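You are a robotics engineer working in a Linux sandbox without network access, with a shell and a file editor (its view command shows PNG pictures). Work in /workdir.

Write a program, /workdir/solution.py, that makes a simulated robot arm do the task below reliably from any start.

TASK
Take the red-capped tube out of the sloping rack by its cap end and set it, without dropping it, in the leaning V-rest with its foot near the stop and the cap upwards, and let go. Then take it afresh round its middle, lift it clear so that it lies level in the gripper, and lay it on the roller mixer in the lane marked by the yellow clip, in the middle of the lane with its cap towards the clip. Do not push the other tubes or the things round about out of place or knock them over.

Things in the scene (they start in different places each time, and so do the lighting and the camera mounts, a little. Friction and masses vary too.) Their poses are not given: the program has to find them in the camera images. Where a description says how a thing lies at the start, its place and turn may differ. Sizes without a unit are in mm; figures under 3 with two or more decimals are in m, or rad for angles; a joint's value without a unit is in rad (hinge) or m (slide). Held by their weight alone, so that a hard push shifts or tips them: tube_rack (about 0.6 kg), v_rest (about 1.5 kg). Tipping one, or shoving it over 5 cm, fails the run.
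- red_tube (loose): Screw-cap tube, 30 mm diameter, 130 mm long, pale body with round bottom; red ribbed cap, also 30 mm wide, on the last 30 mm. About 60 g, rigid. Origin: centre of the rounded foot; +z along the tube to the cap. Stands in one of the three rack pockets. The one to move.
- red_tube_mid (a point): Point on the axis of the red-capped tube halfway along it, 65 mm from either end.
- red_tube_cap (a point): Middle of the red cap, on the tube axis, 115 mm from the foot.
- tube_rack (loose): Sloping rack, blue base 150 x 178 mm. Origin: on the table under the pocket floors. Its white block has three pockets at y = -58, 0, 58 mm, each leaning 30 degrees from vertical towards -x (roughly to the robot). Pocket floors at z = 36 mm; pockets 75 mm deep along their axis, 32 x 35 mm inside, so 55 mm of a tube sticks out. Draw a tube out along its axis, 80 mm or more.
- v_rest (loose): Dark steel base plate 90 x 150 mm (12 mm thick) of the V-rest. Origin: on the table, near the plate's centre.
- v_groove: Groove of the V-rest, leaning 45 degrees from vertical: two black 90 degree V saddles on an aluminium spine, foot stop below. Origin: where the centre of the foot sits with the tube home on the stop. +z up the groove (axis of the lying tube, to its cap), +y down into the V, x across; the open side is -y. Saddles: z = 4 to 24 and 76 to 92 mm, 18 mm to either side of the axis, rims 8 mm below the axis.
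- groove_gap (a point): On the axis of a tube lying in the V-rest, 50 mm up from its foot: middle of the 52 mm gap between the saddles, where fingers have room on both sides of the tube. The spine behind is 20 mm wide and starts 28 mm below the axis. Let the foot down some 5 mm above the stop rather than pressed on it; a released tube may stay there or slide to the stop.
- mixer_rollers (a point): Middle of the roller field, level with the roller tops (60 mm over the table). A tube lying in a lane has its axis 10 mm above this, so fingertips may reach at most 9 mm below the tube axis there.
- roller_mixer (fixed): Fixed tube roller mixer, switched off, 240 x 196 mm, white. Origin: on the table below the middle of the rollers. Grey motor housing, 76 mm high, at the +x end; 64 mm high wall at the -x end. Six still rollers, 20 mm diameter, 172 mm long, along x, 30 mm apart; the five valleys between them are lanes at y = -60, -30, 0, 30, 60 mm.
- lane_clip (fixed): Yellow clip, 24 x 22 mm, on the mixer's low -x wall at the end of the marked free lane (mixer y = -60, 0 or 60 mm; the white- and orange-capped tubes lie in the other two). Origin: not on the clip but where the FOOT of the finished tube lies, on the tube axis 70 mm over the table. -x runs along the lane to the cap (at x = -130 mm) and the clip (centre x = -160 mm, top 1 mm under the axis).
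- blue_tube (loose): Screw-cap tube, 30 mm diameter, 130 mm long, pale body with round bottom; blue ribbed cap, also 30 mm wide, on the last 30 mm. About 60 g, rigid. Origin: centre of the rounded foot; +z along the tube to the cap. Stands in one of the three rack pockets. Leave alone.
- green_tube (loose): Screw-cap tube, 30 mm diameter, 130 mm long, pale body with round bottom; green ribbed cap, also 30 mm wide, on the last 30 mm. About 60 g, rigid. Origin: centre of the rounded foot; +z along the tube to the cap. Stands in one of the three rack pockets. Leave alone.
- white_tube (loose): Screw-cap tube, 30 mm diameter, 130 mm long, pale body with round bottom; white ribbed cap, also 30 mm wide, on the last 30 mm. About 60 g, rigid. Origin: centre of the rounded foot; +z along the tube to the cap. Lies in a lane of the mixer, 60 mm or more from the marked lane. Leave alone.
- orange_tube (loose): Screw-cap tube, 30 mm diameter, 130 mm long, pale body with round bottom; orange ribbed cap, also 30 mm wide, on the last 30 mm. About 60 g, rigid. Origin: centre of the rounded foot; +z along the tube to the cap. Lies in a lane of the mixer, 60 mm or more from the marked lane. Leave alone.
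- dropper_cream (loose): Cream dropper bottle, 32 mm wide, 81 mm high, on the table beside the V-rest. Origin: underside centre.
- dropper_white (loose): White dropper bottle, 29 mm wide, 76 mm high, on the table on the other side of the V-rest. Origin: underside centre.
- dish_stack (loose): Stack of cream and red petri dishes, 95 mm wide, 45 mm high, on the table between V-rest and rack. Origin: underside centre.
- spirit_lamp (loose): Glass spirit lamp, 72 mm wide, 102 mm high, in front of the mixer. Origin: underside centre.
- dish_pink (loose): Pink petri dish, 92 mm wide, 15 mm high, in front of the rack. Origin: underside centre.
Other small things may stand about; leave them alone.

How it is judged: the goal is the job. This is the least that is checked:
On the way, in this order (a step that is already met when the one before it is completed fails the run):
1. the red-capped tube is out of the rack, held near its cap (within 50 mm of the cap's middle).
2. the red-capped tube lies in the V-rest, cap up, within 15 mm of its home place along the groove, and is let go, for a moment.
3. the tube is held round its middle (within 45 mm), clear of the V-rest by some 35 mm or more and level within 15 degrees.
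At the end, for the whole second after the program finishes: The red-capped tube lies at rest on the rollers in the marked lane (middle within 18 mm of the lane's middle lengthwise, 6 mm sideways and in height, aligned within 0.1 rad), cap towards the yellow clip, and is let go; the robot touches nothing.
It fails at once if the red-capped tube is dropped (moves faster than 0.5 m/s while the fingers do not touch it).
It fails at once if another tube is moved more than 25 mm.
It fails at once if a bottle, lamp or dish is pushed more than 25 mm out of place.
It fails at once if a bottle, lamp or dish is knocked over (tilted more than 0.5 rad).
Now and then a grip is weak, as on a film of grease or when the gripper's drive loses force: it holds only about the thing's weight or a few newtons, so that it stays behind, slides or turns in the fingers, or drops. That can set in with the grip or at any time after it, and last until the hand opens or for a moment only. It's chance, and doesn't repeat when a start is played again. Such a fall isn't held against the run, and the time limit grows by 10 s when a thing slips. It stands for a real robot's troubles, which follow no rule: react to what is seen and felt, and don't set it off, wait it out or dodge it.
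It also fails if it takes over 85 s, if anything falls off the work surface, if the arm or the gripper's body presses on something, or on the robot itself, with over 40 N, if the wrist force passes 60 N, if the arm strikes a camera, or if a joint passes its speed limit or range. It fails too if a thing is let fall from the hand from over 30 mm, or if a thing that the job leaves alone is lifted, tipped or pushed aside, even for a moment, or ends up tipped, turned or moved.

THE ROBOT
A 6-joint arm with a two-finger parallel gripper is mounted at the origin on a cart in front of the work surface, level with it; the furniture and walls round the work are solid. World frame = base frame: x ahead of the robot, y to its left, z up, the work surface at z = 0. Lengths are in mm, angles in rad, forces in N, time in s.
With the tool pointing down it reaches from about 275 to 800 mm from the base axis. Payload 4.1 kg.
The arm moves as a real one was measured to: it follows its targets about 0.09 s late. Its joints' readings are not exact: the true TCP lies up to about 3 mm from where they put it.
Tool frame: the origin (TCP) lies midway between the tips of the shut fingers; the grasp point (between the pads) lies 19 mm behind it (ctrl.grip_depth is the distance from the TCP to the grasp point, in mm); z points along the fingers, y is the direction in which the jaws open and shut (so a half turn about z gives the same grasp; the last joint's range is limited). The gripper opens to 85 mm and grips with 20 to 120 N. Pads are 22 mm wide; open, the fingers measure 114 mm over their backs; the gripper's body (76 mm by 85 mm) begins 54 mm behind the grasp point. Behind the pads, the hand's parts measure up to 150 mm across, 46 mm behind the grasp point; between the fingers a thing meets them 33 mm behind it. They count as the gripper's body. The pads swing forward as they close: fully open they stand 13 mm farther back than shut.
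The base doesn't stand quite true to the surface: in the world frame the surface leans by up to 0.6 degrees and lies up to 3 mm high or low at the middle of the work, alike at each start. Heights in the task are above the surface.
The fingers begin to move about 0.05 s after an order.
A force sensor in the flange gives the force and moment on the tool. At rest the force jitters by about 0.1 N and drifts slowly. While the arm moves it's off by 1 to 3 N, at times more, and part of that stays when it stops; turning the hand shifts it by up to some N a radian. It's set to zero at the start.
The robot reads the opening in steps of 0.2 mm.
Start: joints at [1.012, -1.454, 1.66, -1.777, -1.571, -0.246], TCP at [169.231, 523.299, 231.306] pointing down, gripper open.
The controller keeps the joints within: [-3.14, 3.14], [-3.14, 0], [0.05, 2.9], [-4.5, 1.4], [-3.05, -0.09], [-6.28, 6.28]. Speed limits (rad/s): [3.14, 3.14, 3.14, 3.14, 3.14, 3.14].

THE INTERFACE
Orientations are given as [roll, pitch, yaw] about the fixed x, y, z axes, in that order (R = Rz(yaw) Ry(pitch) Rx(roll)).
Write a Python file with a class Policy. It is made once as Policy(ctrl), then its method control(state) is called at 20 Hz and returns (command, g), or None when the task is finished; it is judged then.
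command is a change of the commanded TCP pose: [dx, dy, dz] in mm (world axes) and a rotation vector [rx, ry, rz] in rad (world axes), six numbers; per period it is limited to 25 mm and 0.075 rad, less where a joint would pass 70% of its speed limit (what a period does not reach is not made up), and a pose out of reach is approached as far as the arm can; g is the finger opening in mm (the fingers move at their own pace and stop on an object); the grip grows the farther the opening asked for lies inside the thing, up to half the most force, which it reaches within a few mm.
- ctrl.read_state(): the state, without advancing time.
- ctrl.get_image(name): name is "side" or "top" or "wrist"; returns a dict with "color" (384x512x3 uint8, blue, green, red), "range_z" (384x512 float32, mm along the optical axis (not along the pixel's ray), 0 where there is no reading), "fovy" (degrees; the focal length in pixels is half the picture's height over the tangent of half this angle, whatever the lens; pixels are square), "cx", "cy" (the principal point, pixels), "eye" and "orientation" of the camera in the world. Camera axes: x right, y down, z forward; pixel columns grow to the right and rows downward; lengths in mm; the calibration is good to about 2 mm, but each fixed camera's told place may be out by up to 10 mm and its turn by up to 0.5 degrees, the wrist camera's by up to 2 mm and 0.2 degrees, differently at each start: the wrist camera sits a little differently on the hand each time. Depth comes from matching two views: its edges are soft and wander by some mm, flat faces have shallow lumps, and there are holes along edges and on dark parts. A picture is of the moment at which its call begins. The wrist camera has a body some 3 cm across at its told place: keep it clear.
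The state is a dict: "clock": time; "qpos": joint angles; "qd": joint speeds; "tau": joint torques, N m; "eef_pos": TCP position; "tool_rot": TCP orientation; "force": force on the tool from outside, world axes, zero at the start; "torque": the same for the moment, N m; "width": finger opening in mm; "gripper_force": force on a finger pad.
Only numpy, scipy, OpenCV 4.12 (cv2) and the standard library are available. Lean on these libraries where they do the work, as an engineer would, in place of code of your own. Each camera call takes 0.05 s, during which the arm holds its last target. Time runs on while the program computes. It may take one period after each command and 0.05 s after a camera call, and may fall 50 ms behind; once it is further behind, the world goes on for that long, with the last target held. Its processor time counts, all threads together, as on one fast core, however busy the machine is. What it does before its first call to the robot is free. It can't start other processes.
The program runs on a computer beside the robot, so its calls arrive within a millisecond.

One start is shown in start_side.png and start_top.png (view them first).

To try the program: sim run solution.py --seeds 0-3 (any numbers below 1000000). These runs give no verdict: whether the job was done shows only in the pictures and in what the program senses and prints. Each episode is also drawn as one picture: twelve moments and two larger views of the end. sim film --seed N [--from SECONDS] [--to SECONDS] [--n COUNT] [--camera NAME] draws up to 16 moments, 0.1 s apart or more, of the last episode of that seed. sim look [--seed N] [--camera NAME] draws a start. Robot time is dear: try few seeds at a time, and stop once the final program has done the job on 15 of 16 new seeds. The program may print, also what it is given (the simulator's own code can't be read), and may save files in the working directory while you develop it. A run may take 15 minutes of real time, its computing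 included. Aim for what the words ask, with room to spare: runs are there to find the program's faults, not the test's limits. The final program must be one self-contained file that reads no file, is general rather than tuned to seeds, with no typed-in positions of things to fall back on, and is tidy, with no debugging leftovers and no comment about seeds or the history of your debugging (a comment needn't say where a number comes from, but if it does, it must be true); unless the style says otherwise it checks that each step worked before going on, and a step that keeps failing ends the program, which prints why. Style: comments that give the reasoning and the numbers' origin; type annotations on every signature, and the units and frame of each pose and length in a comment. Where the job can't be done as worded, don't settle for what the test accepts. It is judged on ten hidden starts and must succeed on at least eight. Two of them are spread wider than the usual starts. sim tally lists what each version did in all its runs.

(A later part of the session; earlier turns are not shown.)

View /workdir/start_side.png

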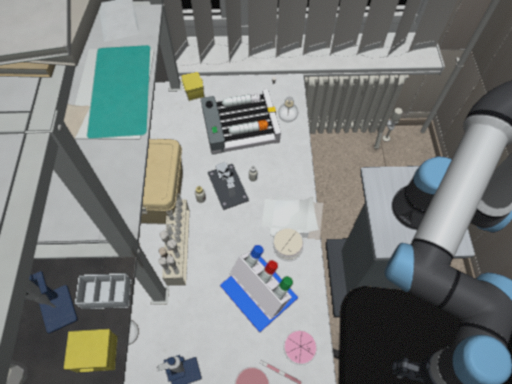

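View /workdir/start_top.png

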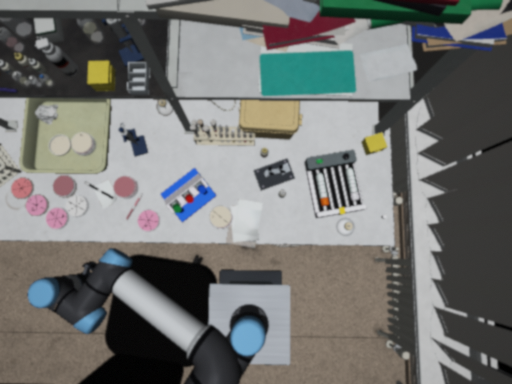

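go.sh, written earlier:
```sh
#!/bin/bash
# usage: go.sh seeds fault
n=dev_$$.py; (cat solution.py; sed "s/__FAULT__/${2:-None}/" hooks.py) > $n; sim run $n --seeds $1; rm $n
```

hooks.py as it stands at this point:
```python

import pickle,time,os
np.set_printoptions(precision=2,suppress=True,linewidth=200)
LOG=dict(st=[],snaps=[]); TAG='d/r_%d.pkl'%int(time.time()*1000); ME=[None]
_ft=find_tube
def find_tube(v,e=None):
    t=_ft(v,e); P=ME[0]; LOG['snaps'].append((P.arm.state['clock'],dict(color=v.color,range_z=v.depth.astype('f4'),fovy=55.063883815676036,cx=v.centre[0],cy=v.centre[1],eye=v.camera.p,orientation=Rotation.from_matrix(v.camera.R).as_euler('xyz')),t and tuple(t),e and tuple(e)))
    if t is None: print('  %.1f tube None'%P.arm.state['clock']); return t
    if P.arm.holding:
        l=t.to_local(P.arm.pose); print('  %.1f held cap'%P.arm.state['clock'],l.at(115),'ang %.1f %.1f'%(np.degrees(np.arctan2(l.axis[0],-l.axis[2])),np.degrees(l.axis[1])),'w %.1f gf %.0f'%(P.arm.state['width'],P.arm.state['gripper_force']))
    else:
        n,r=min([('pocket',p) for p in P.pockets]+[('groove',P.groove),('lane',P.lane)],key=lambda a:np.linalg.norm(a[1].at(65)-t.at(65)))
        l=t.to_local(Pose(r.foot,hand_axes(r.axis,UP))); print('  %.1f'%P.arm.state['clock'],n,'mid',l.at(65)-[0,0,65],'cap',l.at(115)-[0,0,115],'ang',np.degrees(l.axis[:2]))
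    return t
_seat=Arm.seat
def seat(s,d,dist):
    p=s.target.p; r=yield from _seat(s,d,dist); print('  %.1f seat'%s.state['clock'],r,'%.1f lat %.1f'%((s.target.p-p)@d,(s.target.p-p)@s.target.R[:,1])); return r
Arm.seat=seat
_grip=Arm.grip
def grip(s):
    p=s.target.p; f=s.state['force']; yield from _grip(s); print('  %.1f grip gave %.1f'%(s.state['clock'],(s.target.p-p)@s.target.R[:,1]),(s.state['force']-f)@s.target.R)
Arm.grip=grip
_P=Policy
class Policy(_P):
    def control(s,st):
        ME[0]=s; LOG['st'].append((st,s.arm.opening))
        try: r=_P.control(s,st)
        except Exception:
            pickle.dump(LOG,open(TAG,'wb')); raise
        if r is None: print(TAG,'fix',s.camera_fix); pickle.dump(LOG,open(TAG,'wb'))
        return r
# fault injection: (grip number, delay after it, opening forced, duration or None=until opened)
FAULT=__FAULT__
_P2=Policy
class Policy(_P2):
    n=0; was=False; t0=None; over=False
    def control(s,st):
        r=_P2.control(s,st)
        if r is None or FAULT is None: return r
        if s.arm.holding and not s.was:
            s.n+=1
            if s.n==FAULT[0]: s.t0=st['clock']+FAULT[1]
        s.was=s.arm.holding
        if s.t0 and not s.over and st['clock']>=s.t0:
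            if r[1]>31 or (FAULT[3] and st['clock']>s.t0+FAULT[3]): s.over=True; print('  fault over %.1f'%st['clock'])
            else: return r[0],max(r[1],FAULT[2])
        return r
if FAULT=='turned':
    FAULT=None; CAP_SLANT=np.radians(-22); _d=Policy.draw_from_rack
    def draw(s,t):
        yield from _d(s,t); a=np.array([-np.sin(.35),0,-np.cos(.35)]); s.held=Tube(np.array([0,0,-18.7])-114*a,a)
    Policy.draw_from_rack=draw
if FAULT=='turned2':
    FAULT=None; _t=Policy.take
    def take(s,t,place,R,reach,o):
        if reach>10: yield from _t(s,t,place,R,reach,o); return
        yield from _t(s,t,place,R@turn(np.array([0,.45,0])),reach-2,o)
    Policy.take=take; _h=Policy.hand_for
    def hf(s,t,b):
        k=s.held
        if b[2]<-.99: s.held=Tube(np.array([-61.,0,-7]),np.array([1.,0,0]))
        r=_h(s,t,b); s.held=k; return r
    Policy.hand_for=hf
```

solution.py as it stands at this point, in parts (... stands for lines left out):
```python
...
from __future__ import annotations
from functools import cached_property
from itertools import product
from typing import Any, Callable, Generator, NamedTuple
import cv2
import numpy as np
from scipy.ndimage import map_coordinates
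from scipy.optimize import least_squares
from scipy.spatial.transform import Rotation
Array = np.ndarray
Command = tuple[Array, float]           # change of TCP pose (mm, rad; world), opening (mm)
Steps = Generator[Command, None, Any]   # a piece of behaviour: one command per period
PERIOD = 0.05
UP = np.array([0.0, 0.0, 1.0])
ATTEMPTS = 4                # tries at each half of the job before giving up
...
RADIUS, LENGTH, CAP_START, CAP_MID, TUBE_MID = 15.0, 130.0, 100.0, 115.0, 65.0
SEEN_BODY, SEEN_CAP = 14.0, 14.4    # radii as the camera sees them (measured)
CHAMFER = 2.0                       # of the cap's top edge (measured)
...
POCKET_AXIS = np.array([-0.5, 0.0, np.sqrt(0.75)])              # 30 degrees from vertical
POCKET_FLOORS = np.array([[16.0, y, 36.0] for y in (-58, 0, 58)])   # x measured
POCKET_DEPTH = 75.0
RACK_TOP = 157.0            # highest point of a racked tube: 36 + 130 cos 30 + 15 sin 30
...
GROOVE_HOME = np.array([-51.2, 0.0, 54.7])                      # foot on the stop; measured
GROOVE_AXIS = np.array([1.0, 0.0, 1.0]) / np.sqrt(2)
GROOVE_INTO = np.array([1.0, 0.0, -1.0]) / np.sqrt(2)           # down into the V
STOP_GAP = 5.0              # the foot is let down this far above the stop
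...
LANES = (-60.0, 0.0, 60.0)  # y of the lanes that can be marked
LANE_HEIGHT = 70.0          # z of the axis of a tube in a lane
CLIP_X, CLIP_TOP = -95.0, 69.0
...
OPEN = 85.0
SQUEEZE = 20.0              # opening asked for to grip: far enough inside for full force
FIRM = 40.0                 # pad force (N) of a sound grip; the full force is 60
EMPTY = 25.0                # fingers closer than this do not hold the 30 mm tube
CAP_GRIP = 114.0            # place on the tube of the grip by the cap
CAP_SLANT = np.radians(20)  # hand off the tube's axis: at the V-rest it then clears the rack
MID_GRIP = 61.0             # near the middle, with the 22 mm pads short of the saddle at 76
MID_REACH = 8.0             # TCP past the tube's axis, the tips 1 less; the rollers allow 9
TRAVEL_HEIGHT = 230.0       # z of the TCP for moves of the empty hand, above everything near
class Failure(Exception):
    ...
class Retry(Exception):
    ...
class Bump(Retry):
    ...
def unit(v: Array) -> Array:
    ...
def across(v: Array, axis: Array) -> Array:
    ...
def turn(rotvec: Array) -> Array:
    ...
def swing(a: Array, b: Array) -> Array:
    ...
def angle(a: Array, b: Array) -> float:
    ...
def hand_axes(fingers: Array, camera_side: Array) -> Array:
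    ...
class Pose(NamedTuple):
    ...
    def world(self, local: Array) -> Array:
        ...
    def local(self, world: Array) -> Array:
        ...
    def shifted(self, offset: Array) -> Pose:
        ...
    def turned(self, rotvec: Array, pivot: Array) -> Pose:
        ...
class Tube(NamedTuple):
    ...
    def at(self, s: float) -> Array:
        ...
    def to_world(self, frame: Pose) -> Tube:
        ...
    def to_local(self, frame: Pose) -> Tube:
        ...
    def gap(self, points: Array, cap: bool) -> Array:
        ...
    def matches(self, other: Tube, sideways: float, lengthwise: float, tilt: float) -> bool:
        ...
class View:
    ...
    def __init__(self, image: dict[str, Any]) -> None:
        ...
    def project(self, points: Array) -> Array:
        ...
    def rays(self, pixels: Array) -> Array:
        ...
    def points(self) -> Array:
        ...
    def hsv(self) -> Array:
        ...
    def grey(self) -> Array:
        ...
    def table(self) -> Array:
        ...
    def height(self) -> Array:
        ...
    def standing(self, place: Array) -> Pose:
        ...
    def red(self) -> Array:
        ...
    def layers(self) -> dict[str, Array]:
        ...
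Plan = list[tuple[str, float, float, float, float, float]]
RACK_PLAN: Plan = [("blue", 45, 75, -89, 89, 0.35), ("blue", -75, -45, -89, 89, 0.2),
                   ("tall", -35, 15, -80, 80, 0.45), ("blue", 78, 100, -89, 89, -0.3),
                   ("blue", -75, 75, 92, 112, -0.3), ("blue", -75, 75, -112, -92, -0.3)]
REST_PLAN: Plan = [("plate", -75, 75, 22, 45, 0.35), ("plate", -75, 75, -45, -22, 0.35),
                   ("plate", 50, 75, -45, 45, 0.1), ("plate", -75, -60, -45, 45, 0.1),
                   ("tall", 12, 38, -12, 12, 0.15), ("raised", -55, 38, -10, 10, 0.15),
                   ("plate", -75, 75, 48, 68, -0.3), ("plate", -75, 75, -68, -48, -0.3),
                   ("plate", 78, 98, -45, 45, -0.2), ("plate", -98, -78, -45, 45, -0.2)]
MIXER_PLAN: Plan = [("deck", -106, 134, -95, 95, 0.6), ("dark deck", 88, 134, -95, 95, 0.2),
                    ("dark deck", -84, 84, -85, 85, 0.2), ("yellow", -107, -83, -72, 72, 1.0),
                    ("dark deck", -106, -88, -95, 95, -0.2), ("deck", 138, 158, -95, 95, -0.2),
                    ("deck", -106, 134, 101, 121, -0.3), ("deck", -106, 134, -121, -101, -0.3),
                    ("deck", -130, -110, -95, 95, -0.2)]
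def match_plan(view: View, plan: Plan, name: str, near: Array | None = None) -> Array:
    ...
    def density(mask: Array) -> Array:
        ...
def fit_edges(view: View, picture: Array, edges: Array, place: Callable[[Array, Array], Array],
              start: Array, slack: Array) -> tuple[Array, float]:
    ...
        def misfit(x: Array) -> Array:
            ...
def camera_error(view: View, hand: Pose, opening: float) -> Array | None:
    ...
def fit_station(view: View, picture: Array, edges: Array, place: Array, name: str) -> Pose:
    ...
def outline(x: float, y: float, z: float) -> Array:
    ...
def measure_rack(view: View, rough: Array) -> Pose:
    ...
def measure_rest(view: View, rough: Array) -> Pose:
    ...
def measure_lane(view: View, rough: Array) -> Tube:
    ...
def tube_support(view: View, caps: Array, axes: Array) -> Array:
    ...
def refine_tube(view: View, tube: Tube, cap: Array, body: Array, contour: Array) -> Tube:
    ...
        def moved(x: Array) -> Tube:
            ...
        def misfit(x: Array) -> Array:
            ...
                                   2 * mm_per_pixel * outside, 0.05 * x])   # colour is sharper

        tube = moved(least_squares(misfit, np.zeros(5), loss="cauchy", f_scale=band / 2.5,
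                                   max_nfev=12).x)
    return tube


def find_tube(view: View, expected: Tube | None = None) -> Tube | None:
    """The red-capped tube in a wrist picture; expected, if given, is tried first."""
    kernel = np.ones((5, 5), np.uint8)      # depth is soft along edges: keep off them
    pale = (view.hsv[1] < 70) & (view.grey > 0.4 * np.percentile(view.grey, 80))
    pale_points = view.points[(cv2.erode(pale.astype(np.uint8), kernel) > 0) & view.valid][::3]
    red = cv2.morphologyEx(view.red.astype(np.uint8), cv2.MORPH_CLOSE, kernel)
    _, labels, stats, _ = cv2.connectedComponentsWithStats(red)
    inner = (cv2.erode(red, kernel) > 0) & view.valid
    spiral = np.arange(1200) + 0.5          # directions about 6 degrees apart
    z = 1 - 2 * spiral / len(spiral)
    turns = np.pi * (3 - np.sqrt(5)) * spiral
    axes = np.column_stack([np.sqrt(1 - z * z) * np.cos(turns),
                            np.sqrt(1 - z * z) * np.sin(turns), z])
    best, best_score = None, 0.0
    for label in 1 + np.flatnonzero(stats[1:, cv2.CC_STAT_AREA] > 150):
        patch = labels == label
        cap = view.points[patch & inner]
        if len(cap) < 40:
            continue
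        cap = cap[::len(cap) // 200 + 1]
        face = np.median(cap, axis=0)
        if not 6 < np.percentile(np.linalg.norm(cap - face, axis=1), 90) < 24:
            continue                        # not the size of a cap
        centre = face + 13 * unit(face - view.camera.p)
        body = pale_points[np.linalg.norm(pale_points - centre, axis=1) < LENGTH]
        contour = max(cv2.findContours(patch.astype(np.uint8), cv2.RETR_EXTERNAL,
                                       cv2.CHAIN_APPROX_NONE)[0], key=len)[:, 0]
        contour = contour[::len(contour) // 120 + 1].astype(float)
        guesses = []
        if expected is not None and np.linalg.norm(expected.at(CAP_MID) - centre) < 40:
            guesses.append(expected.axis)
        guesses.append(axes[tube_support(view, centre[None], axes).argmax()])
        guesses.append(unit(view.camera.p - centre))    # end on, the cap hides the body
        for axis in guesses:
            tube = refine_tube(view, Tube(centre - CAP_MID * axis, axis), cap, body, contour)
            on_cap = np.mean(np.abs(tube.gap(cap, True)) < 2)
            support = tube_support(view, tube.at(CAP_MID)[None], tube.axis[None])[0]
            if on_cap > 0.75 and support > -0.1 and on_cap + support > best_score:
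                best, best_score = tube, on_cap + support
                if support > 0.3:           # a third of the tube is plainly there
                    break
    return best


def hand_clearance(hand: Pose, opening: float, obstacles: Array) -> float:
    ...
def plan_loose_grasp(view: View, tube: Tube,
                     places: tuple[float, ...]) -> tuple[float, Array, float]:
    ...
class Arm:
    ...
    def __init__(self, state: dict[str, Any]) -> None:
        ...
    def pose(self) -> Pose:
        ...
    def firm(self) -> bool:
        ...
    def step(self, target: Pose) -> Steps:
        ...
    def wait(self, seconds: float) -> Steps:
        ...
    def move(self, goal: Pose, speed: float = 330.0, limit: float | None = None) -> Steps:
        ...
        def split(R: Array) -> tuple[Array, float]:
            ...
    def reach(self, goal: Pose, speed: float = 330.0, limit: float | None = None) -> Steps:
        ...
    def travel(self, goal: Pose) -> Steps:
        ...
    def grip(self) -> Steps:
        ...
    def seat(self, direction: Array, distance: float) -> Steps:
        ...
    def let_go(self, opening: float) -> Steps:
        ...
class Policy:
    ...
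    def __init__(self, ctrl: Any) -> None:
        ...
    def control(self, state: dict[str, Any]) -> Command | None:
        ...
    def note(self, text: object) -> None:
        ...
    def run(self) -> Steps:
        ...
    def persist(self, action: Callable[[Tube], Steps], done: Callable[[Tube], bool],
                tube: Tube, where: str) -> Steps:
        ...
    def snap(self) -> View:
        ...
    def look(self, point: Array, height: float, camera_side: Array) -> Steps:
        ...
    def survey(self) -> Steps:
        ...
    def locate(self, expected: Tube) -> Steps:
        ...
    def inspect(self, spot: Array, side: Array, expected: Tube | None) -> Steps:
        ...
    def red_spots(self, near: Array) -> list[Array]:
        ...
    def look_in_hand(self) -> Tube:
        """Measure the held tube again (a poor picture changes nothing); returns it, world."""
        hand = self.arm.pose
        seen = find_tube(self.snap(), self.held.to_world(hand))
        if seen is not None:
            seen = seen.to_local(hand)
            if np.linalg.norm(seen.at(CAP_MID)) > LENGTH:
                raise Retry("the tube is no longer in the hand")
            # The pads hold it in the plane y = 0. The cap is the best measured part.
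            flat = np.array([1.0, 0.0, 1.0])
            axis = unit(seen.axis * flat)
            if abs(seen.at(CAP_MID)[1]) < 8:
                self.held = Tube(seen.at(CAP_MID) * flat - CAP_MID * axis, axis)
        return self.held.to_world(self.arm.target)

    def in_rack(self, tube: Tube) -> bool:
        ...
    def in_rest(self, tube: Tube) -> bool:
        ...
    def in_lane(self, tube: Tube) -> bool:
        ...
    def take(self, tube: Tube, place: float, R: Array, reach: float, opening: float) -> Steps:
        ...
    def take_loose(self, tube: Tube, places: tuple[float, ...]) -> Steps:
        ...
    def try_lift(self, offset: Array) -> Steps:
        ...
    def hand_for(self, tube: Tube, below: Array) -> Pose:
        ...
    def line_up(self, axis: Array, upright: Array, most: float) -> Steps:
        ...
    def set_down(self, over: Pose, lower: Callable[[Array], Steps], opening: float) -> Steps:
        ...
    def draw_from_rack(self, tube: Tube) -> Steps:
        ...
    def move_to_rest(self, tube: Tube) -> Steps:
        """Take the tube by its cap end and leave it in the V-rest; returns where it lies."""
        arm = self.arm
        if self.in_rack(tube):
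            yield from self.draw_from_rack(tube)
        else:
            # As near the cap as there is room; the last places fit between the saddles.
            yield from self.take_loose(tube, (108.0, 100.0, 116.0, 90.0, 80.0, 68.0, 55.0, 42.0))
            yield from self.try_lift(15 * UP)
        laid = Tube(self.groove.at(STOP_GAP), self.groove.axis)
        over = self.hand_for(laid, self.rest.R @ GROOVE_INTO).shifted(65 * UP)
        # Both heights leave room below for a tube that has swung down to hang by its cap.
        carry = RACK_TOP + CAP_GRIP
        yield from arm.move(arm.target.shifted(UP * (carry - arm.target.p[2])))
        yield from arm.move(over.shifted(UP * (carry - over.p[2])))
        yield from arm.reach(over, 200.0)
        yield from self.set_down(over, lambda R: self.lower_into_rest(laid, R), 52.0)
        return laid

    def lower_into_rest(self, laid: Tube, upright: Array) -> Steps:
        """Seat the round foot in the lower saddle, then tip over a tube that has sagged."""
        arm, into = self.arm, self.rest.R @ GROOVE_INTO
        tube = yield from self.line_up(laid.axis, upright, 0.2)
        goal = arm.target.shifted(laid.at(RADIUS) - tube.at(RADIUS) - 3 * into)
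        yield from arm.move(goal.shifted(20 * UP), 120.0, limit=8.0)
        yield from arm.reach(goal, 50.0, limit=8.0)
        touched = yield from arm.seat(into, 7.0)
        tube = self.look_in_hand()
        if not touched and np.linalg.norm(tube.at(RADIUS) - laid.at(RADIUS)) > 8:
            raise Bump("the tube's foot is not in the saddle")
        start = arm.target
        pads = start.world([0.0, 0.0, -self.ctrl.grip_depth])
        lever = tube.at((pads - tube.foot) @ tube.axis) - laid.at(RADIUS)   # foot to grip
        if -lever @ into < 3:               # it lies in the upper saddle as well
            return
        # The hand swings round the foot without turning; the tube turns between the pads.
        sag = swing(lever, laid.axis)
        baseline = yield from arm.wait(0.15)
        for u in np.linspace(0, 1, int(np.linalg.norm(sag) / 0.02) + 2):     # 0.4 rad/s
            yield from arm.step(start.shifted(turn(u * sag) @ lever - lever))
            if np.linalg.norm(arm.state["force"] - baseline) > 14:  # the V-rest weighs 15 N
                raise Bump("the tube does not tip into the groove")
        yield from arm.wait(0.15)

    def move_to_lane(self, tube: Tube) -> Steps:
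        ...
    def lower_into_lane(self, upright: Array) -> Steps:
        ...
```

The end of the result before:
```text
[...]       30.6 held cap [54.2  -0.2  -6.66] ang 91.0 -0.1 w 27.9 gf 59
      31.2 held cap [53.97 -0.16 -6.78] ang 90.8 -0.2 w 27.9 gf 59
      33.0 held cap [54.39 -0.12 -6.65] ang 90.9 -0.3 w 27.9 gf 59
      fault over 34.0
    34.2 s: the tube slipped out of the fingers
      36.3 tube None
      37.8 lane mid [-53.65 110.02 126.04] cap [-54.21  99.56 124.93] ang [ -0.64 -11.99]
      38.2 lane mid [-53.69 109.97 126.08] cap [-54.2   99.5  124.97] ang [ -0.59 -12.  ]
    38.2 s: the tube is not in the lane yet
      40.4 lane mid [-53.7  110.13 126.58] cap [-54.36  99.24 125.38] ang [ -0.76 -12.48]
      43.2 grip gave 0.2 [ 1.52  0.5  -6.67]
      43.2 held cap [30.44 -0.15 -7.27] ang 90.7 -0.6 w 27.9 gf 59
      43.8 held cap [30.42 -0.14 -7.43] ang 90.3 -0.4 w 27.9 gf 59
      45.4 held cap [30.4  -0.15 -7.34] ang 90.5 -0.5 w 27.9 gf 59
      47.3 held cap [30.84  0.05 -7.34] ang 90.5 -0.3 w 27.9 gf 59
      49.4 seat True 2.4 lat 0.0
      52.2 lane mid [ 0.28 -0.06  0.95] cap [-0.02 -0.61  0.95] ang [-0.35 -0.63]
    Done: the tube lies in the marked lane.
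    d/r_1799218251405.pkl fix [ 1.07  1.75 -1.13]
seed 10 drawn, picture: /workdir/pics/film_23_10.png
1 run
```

```bash
cd /workdir; python3 - <<'E'
s=open('solution.py').read()
s=s.replace('''def find_tube(view: View, expected: Tube | None = None) -> Tube | None:
    """The red-capped tube in a wrist picture; expected, if given, is tried first."""
''','''def find_tube(view: View, expected: Tube | None = None, jaws: Array | None = None) -> Tube | None:
    """The red-capped tube in a wrist picture; expected, if given, is tried first.

    jaws is the direction (world) in which the fingers press on a held tube, which can only
    lie square to it.
    """
''')
s=s.replace('''    best, best_score = None, 0.0
    for label''','''    if jaws is not None:
        axes = unit(across(axes, jaws))
    best, best_score = None, 0.0
    for label''')
s=s.replace('''            if on_cap > 0.75 and support > -0.1 and on_cap + support > best_score:
                best, best_score = tube, on_cap + support
''','''            if jaws is not None and abs(tube.axis @ jaws) > 0.15:
                continue
            # Clutter lends any guess a little support, so a later one must be clearly better.
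            if on_cap > 0.75 and support > -0.1 and on_cap + support > best_score + 0.1:
                best, best_score = tube, on_cap + support
''')
s=s.replace("self.held.to_world(hand))\n","self.held.to_world(hand), hand.R[:, 1])\n")
a=s.index('        over = self.hand_for(laid'); b=s.index('        touched = yield from')
s=s[:a]+'''        goal = self.hand_for(laid, self.rest.R @ GROOVE_INTO)
        carry = RACK_TOP + CAP_GRIP         # room for a tube that swings down to hang by its cap
        yield from arm.move(arm.target.shifted(UP * (carry - arm.target.p[2])))
        over = goal.shifted(UP * (carry - 25 - goal.p[2]))  # the V-rest is lower than the rack
        yield from arm.move(over.shifted(25 * UP))
        yield from arm.reach(over)
        yield from self.set_down(over, lambda R: self.lower_into_rest(laid, R), 52.0)
        return laid

    def lower_into_rest(self, laid: Tube, upright: Array) -> Steps:
        """Seat the round foot in the lower saddle, then tip over a tube that has sagged."""
        arm, into = self.arm, self.rest.R @ GROOVE_INTO
        poised = laid.at(RADIUS) - 3 * into     # centre of the round foot, just off its seat
        tube = yield from self.line_up(laid.axis, upright, 0.2)
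        for drop, speed in ((25.0, 150.0), (0.0, 50.0)):    # foot over its seat, then down
            offset = poised - tube.at(RADIUS)
            yield from arm.move(arm.target.shifted(across(offset, UP)), 100.0, limit=8.0)
            yield from arm.reach(arm.target.shifted(UP * (offset[2] + drop)), speed, limit=8.0)
            tube = self.look_in_hand()
'''+s[b:]
open('solution.py','w').write(s)
h=open('hooks.py').read().replace("def find_tube(v,e=None):\n    t=_ft(v,e)","def find_tube(v,e=None,j=None):\n    t=_ft(v,e,j)");open('hooks.py','w').write(h)
E
./go.sh 9 "'turned'" > o1 & ./go.sh 11 "'turned2'" >o2 & wait; cat o1 o2
```

```text
seed 9: ran (55.89 s, 1.84 s of it while the program computed)
  peaks (forces smoothed over 0.04 s; joint_speed as a share of its limit): {'wrist_N': 39.57, 'joint_speed': 0.57}
  printed:
      8.0 pocket mid [ 0.55 -0.2  -0.66] cap [-0.96 -0.83 -0.68] ang [-1.73 -0.71]
      9.9 pocket mid [-1.35  1.23 -0.47] cap [-1.66  0.51 -0.47] ang [-0.36 -0.82]
      12.8 grip gave 0.0 [ 0.87  0.3  -2.04]
      12.8 held cap [  2.5    0.34 -20.06] ang 113.2 4.0 w 28.7 gf 59
      14.1 held cap [  0.74   0.12 -19.09] ang 22.8 -0.5 w 28.7 gf 59
    14.5 s: the grip is weak
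      17.1 pocket mid [ 3.01  1.34 -0.31] cap [-1.48  1.2  -0.51] ang [-5.14 -0.16]
    17.1 s: the tube is not in the V-rest yet
      18.7 pocket mid [ 0.55  0.32 -0.53] cap [-1.45  1.2  -0.58] ang [-2.29  1.02]
      21.5 grip gave 0.3 [ 0.46  0.23 -1.84]
      21.5 held cap [  0.57  -0.15 -19.1 ] ang 23.3 1.0 w 28.7 gf 59
      22.8 held cap [  2.39   0.1  -20.08] ang 113.2 0.0 w 28.7 gf 59
      26.5 held cap [  0.8   -0.02 -19.1 ] ang 21.9 0.4 w 28.7 gf 59
      27.1 held cap [  0.52   0.03 -19.12] ang 21.3 -0.0 w 28.7 gf 59
      28.9 held cap [  2.1    0.08 -20.2 ] ang 113.4 2.0 w 28.7 gf 59
    32.0 s: the hand or the tube met something on its way
      33.2 held cap [  0.67  -0.08 -19.01] ang 22.2 0.4 w 28.7 gf 59
      36.0 held cap [  2.17  -0.   -20.23] ang 113.3 2.0 w 28.7 gf 59
    39.2 s: the hand or the tube met something on its way
      40.3 held cap [  0.7   -0.03 -19.12] ang 22.4 0.2 w 28.7 gf 59
      43.2 held cap [  2.16   0.1  -20.23] ang 113.4 2.0 w 28.7 gf 59
    46.3 s: the hand or the tube met something on its way
      47.5 held cap [  0.74   0.05 -19.18] ang 22.6 -0.1 w 28.7 gf 59
      50.3 held cap [  2.17  -0.16 -20.27] ang 113.4 2.0 w 28.7 gf 59
    53.4 s: the hand or the tube met something on its way
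    Stopped: the tube cannot be set down
    d/r_1799218332205.pkl fix [-0.   -0.3   0.08]
seed 9 drawn, picture: /workdir/pics/film_25_9.png
1 run
seed 11: ran (45.29 s, 0.94 s of it while the program computed)
  peaks (forces smoothed over 0.04 s; joint_speed as a share of its limit): {'wrist_N': 4.87, 'joint_speed': 0.62}
  printed:
      8.3 pocket mid [ 0.15 -0.54 -0.37] cap [-0.44 -0.45 -0.38] ang [-0.68  0.1 ]
      10.4 pocket mid [-1.87 -2.16 -0.74] cap [-1.17 -0.24 -0.79] ang [0.8 2.2]
      13.2 grip gave -0.4 [-0.26  0.77 -2.43]
      13.2 held cap [ -0.24  -0.01 -19.24] ang -21.9 -0.3 w 28.7 gf 59
      14.5 held cap [ -0.21  -0.05 -19.22] ang -21.0 -0.3 w 28.7 gf 59
      18.2 held cap [ -0.01  -0.07 -19.18] ang -20.6 -0.1 w 28.7 gf 59
      19.5 held cap [ -0.05  -0.05 -19.16] ang -20.5 -0.1 w 28.7 gf 59
      20.7 held cap [ -0.02  -0.05 -19.14] ang -20.5 -0.2 w 28.7 gf 59
      21.6 seat True 3.6 lat -0.0
      21.6 held cap [ -0.04  -0.04 -19.09] ang -21.0 -0.2 w 28.7 gf 59
      27.2 groove mid [ 0.4   0.71 -0.26] cap [ 0.01  0.68 -0.26] ang [-0.45 -0.03]
      29.4 groove mid [ 0.68  0.34 -1.96] cap [ 0.15  0.34 -1.96] ang [-0.6 -0. ]
      32.2 grip gave -0.3 [ 0.98 -0.19 -2.67]
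      32.2 held cap [48.42  0.07 18.3 ] ang 116.5 0.1 w 27.7 gf 59
      32.8 held cap [48.46  0.09 18.4 ] ang 116.6 0.2 w 27.7 gf 59
      35.1 held cap [48.72  0.14 18.39] ang 116.5 0.1 w 27.7 gf 59
      35.8 held cap [48.32  0.09 18.25] ang 116.5 0.2 w 27.7 gf 59
      38.4 held cap [48.89 -0.01 18.46] ang 116.4 -0.1 w 27.7 gf 59
      39.1 held cap [48.18  0.18 18.08] ang 116.5 0.1 w 27.7 gf 59
      41.3 seat True 3.0 lat -0.2
      43.9 lane mid [0.02 0.73 0.49] cap [-0.25  0.36  0.49] ang [-0.31 -0.42]
    Done: the tube lies in the marked lane.
    d/r_1799218332423.pkl fix [ 1.49 -0.06 -0.8 ]
seed 11 drawn, picture: /workdir/pics/film_24_11.png
1 run
```

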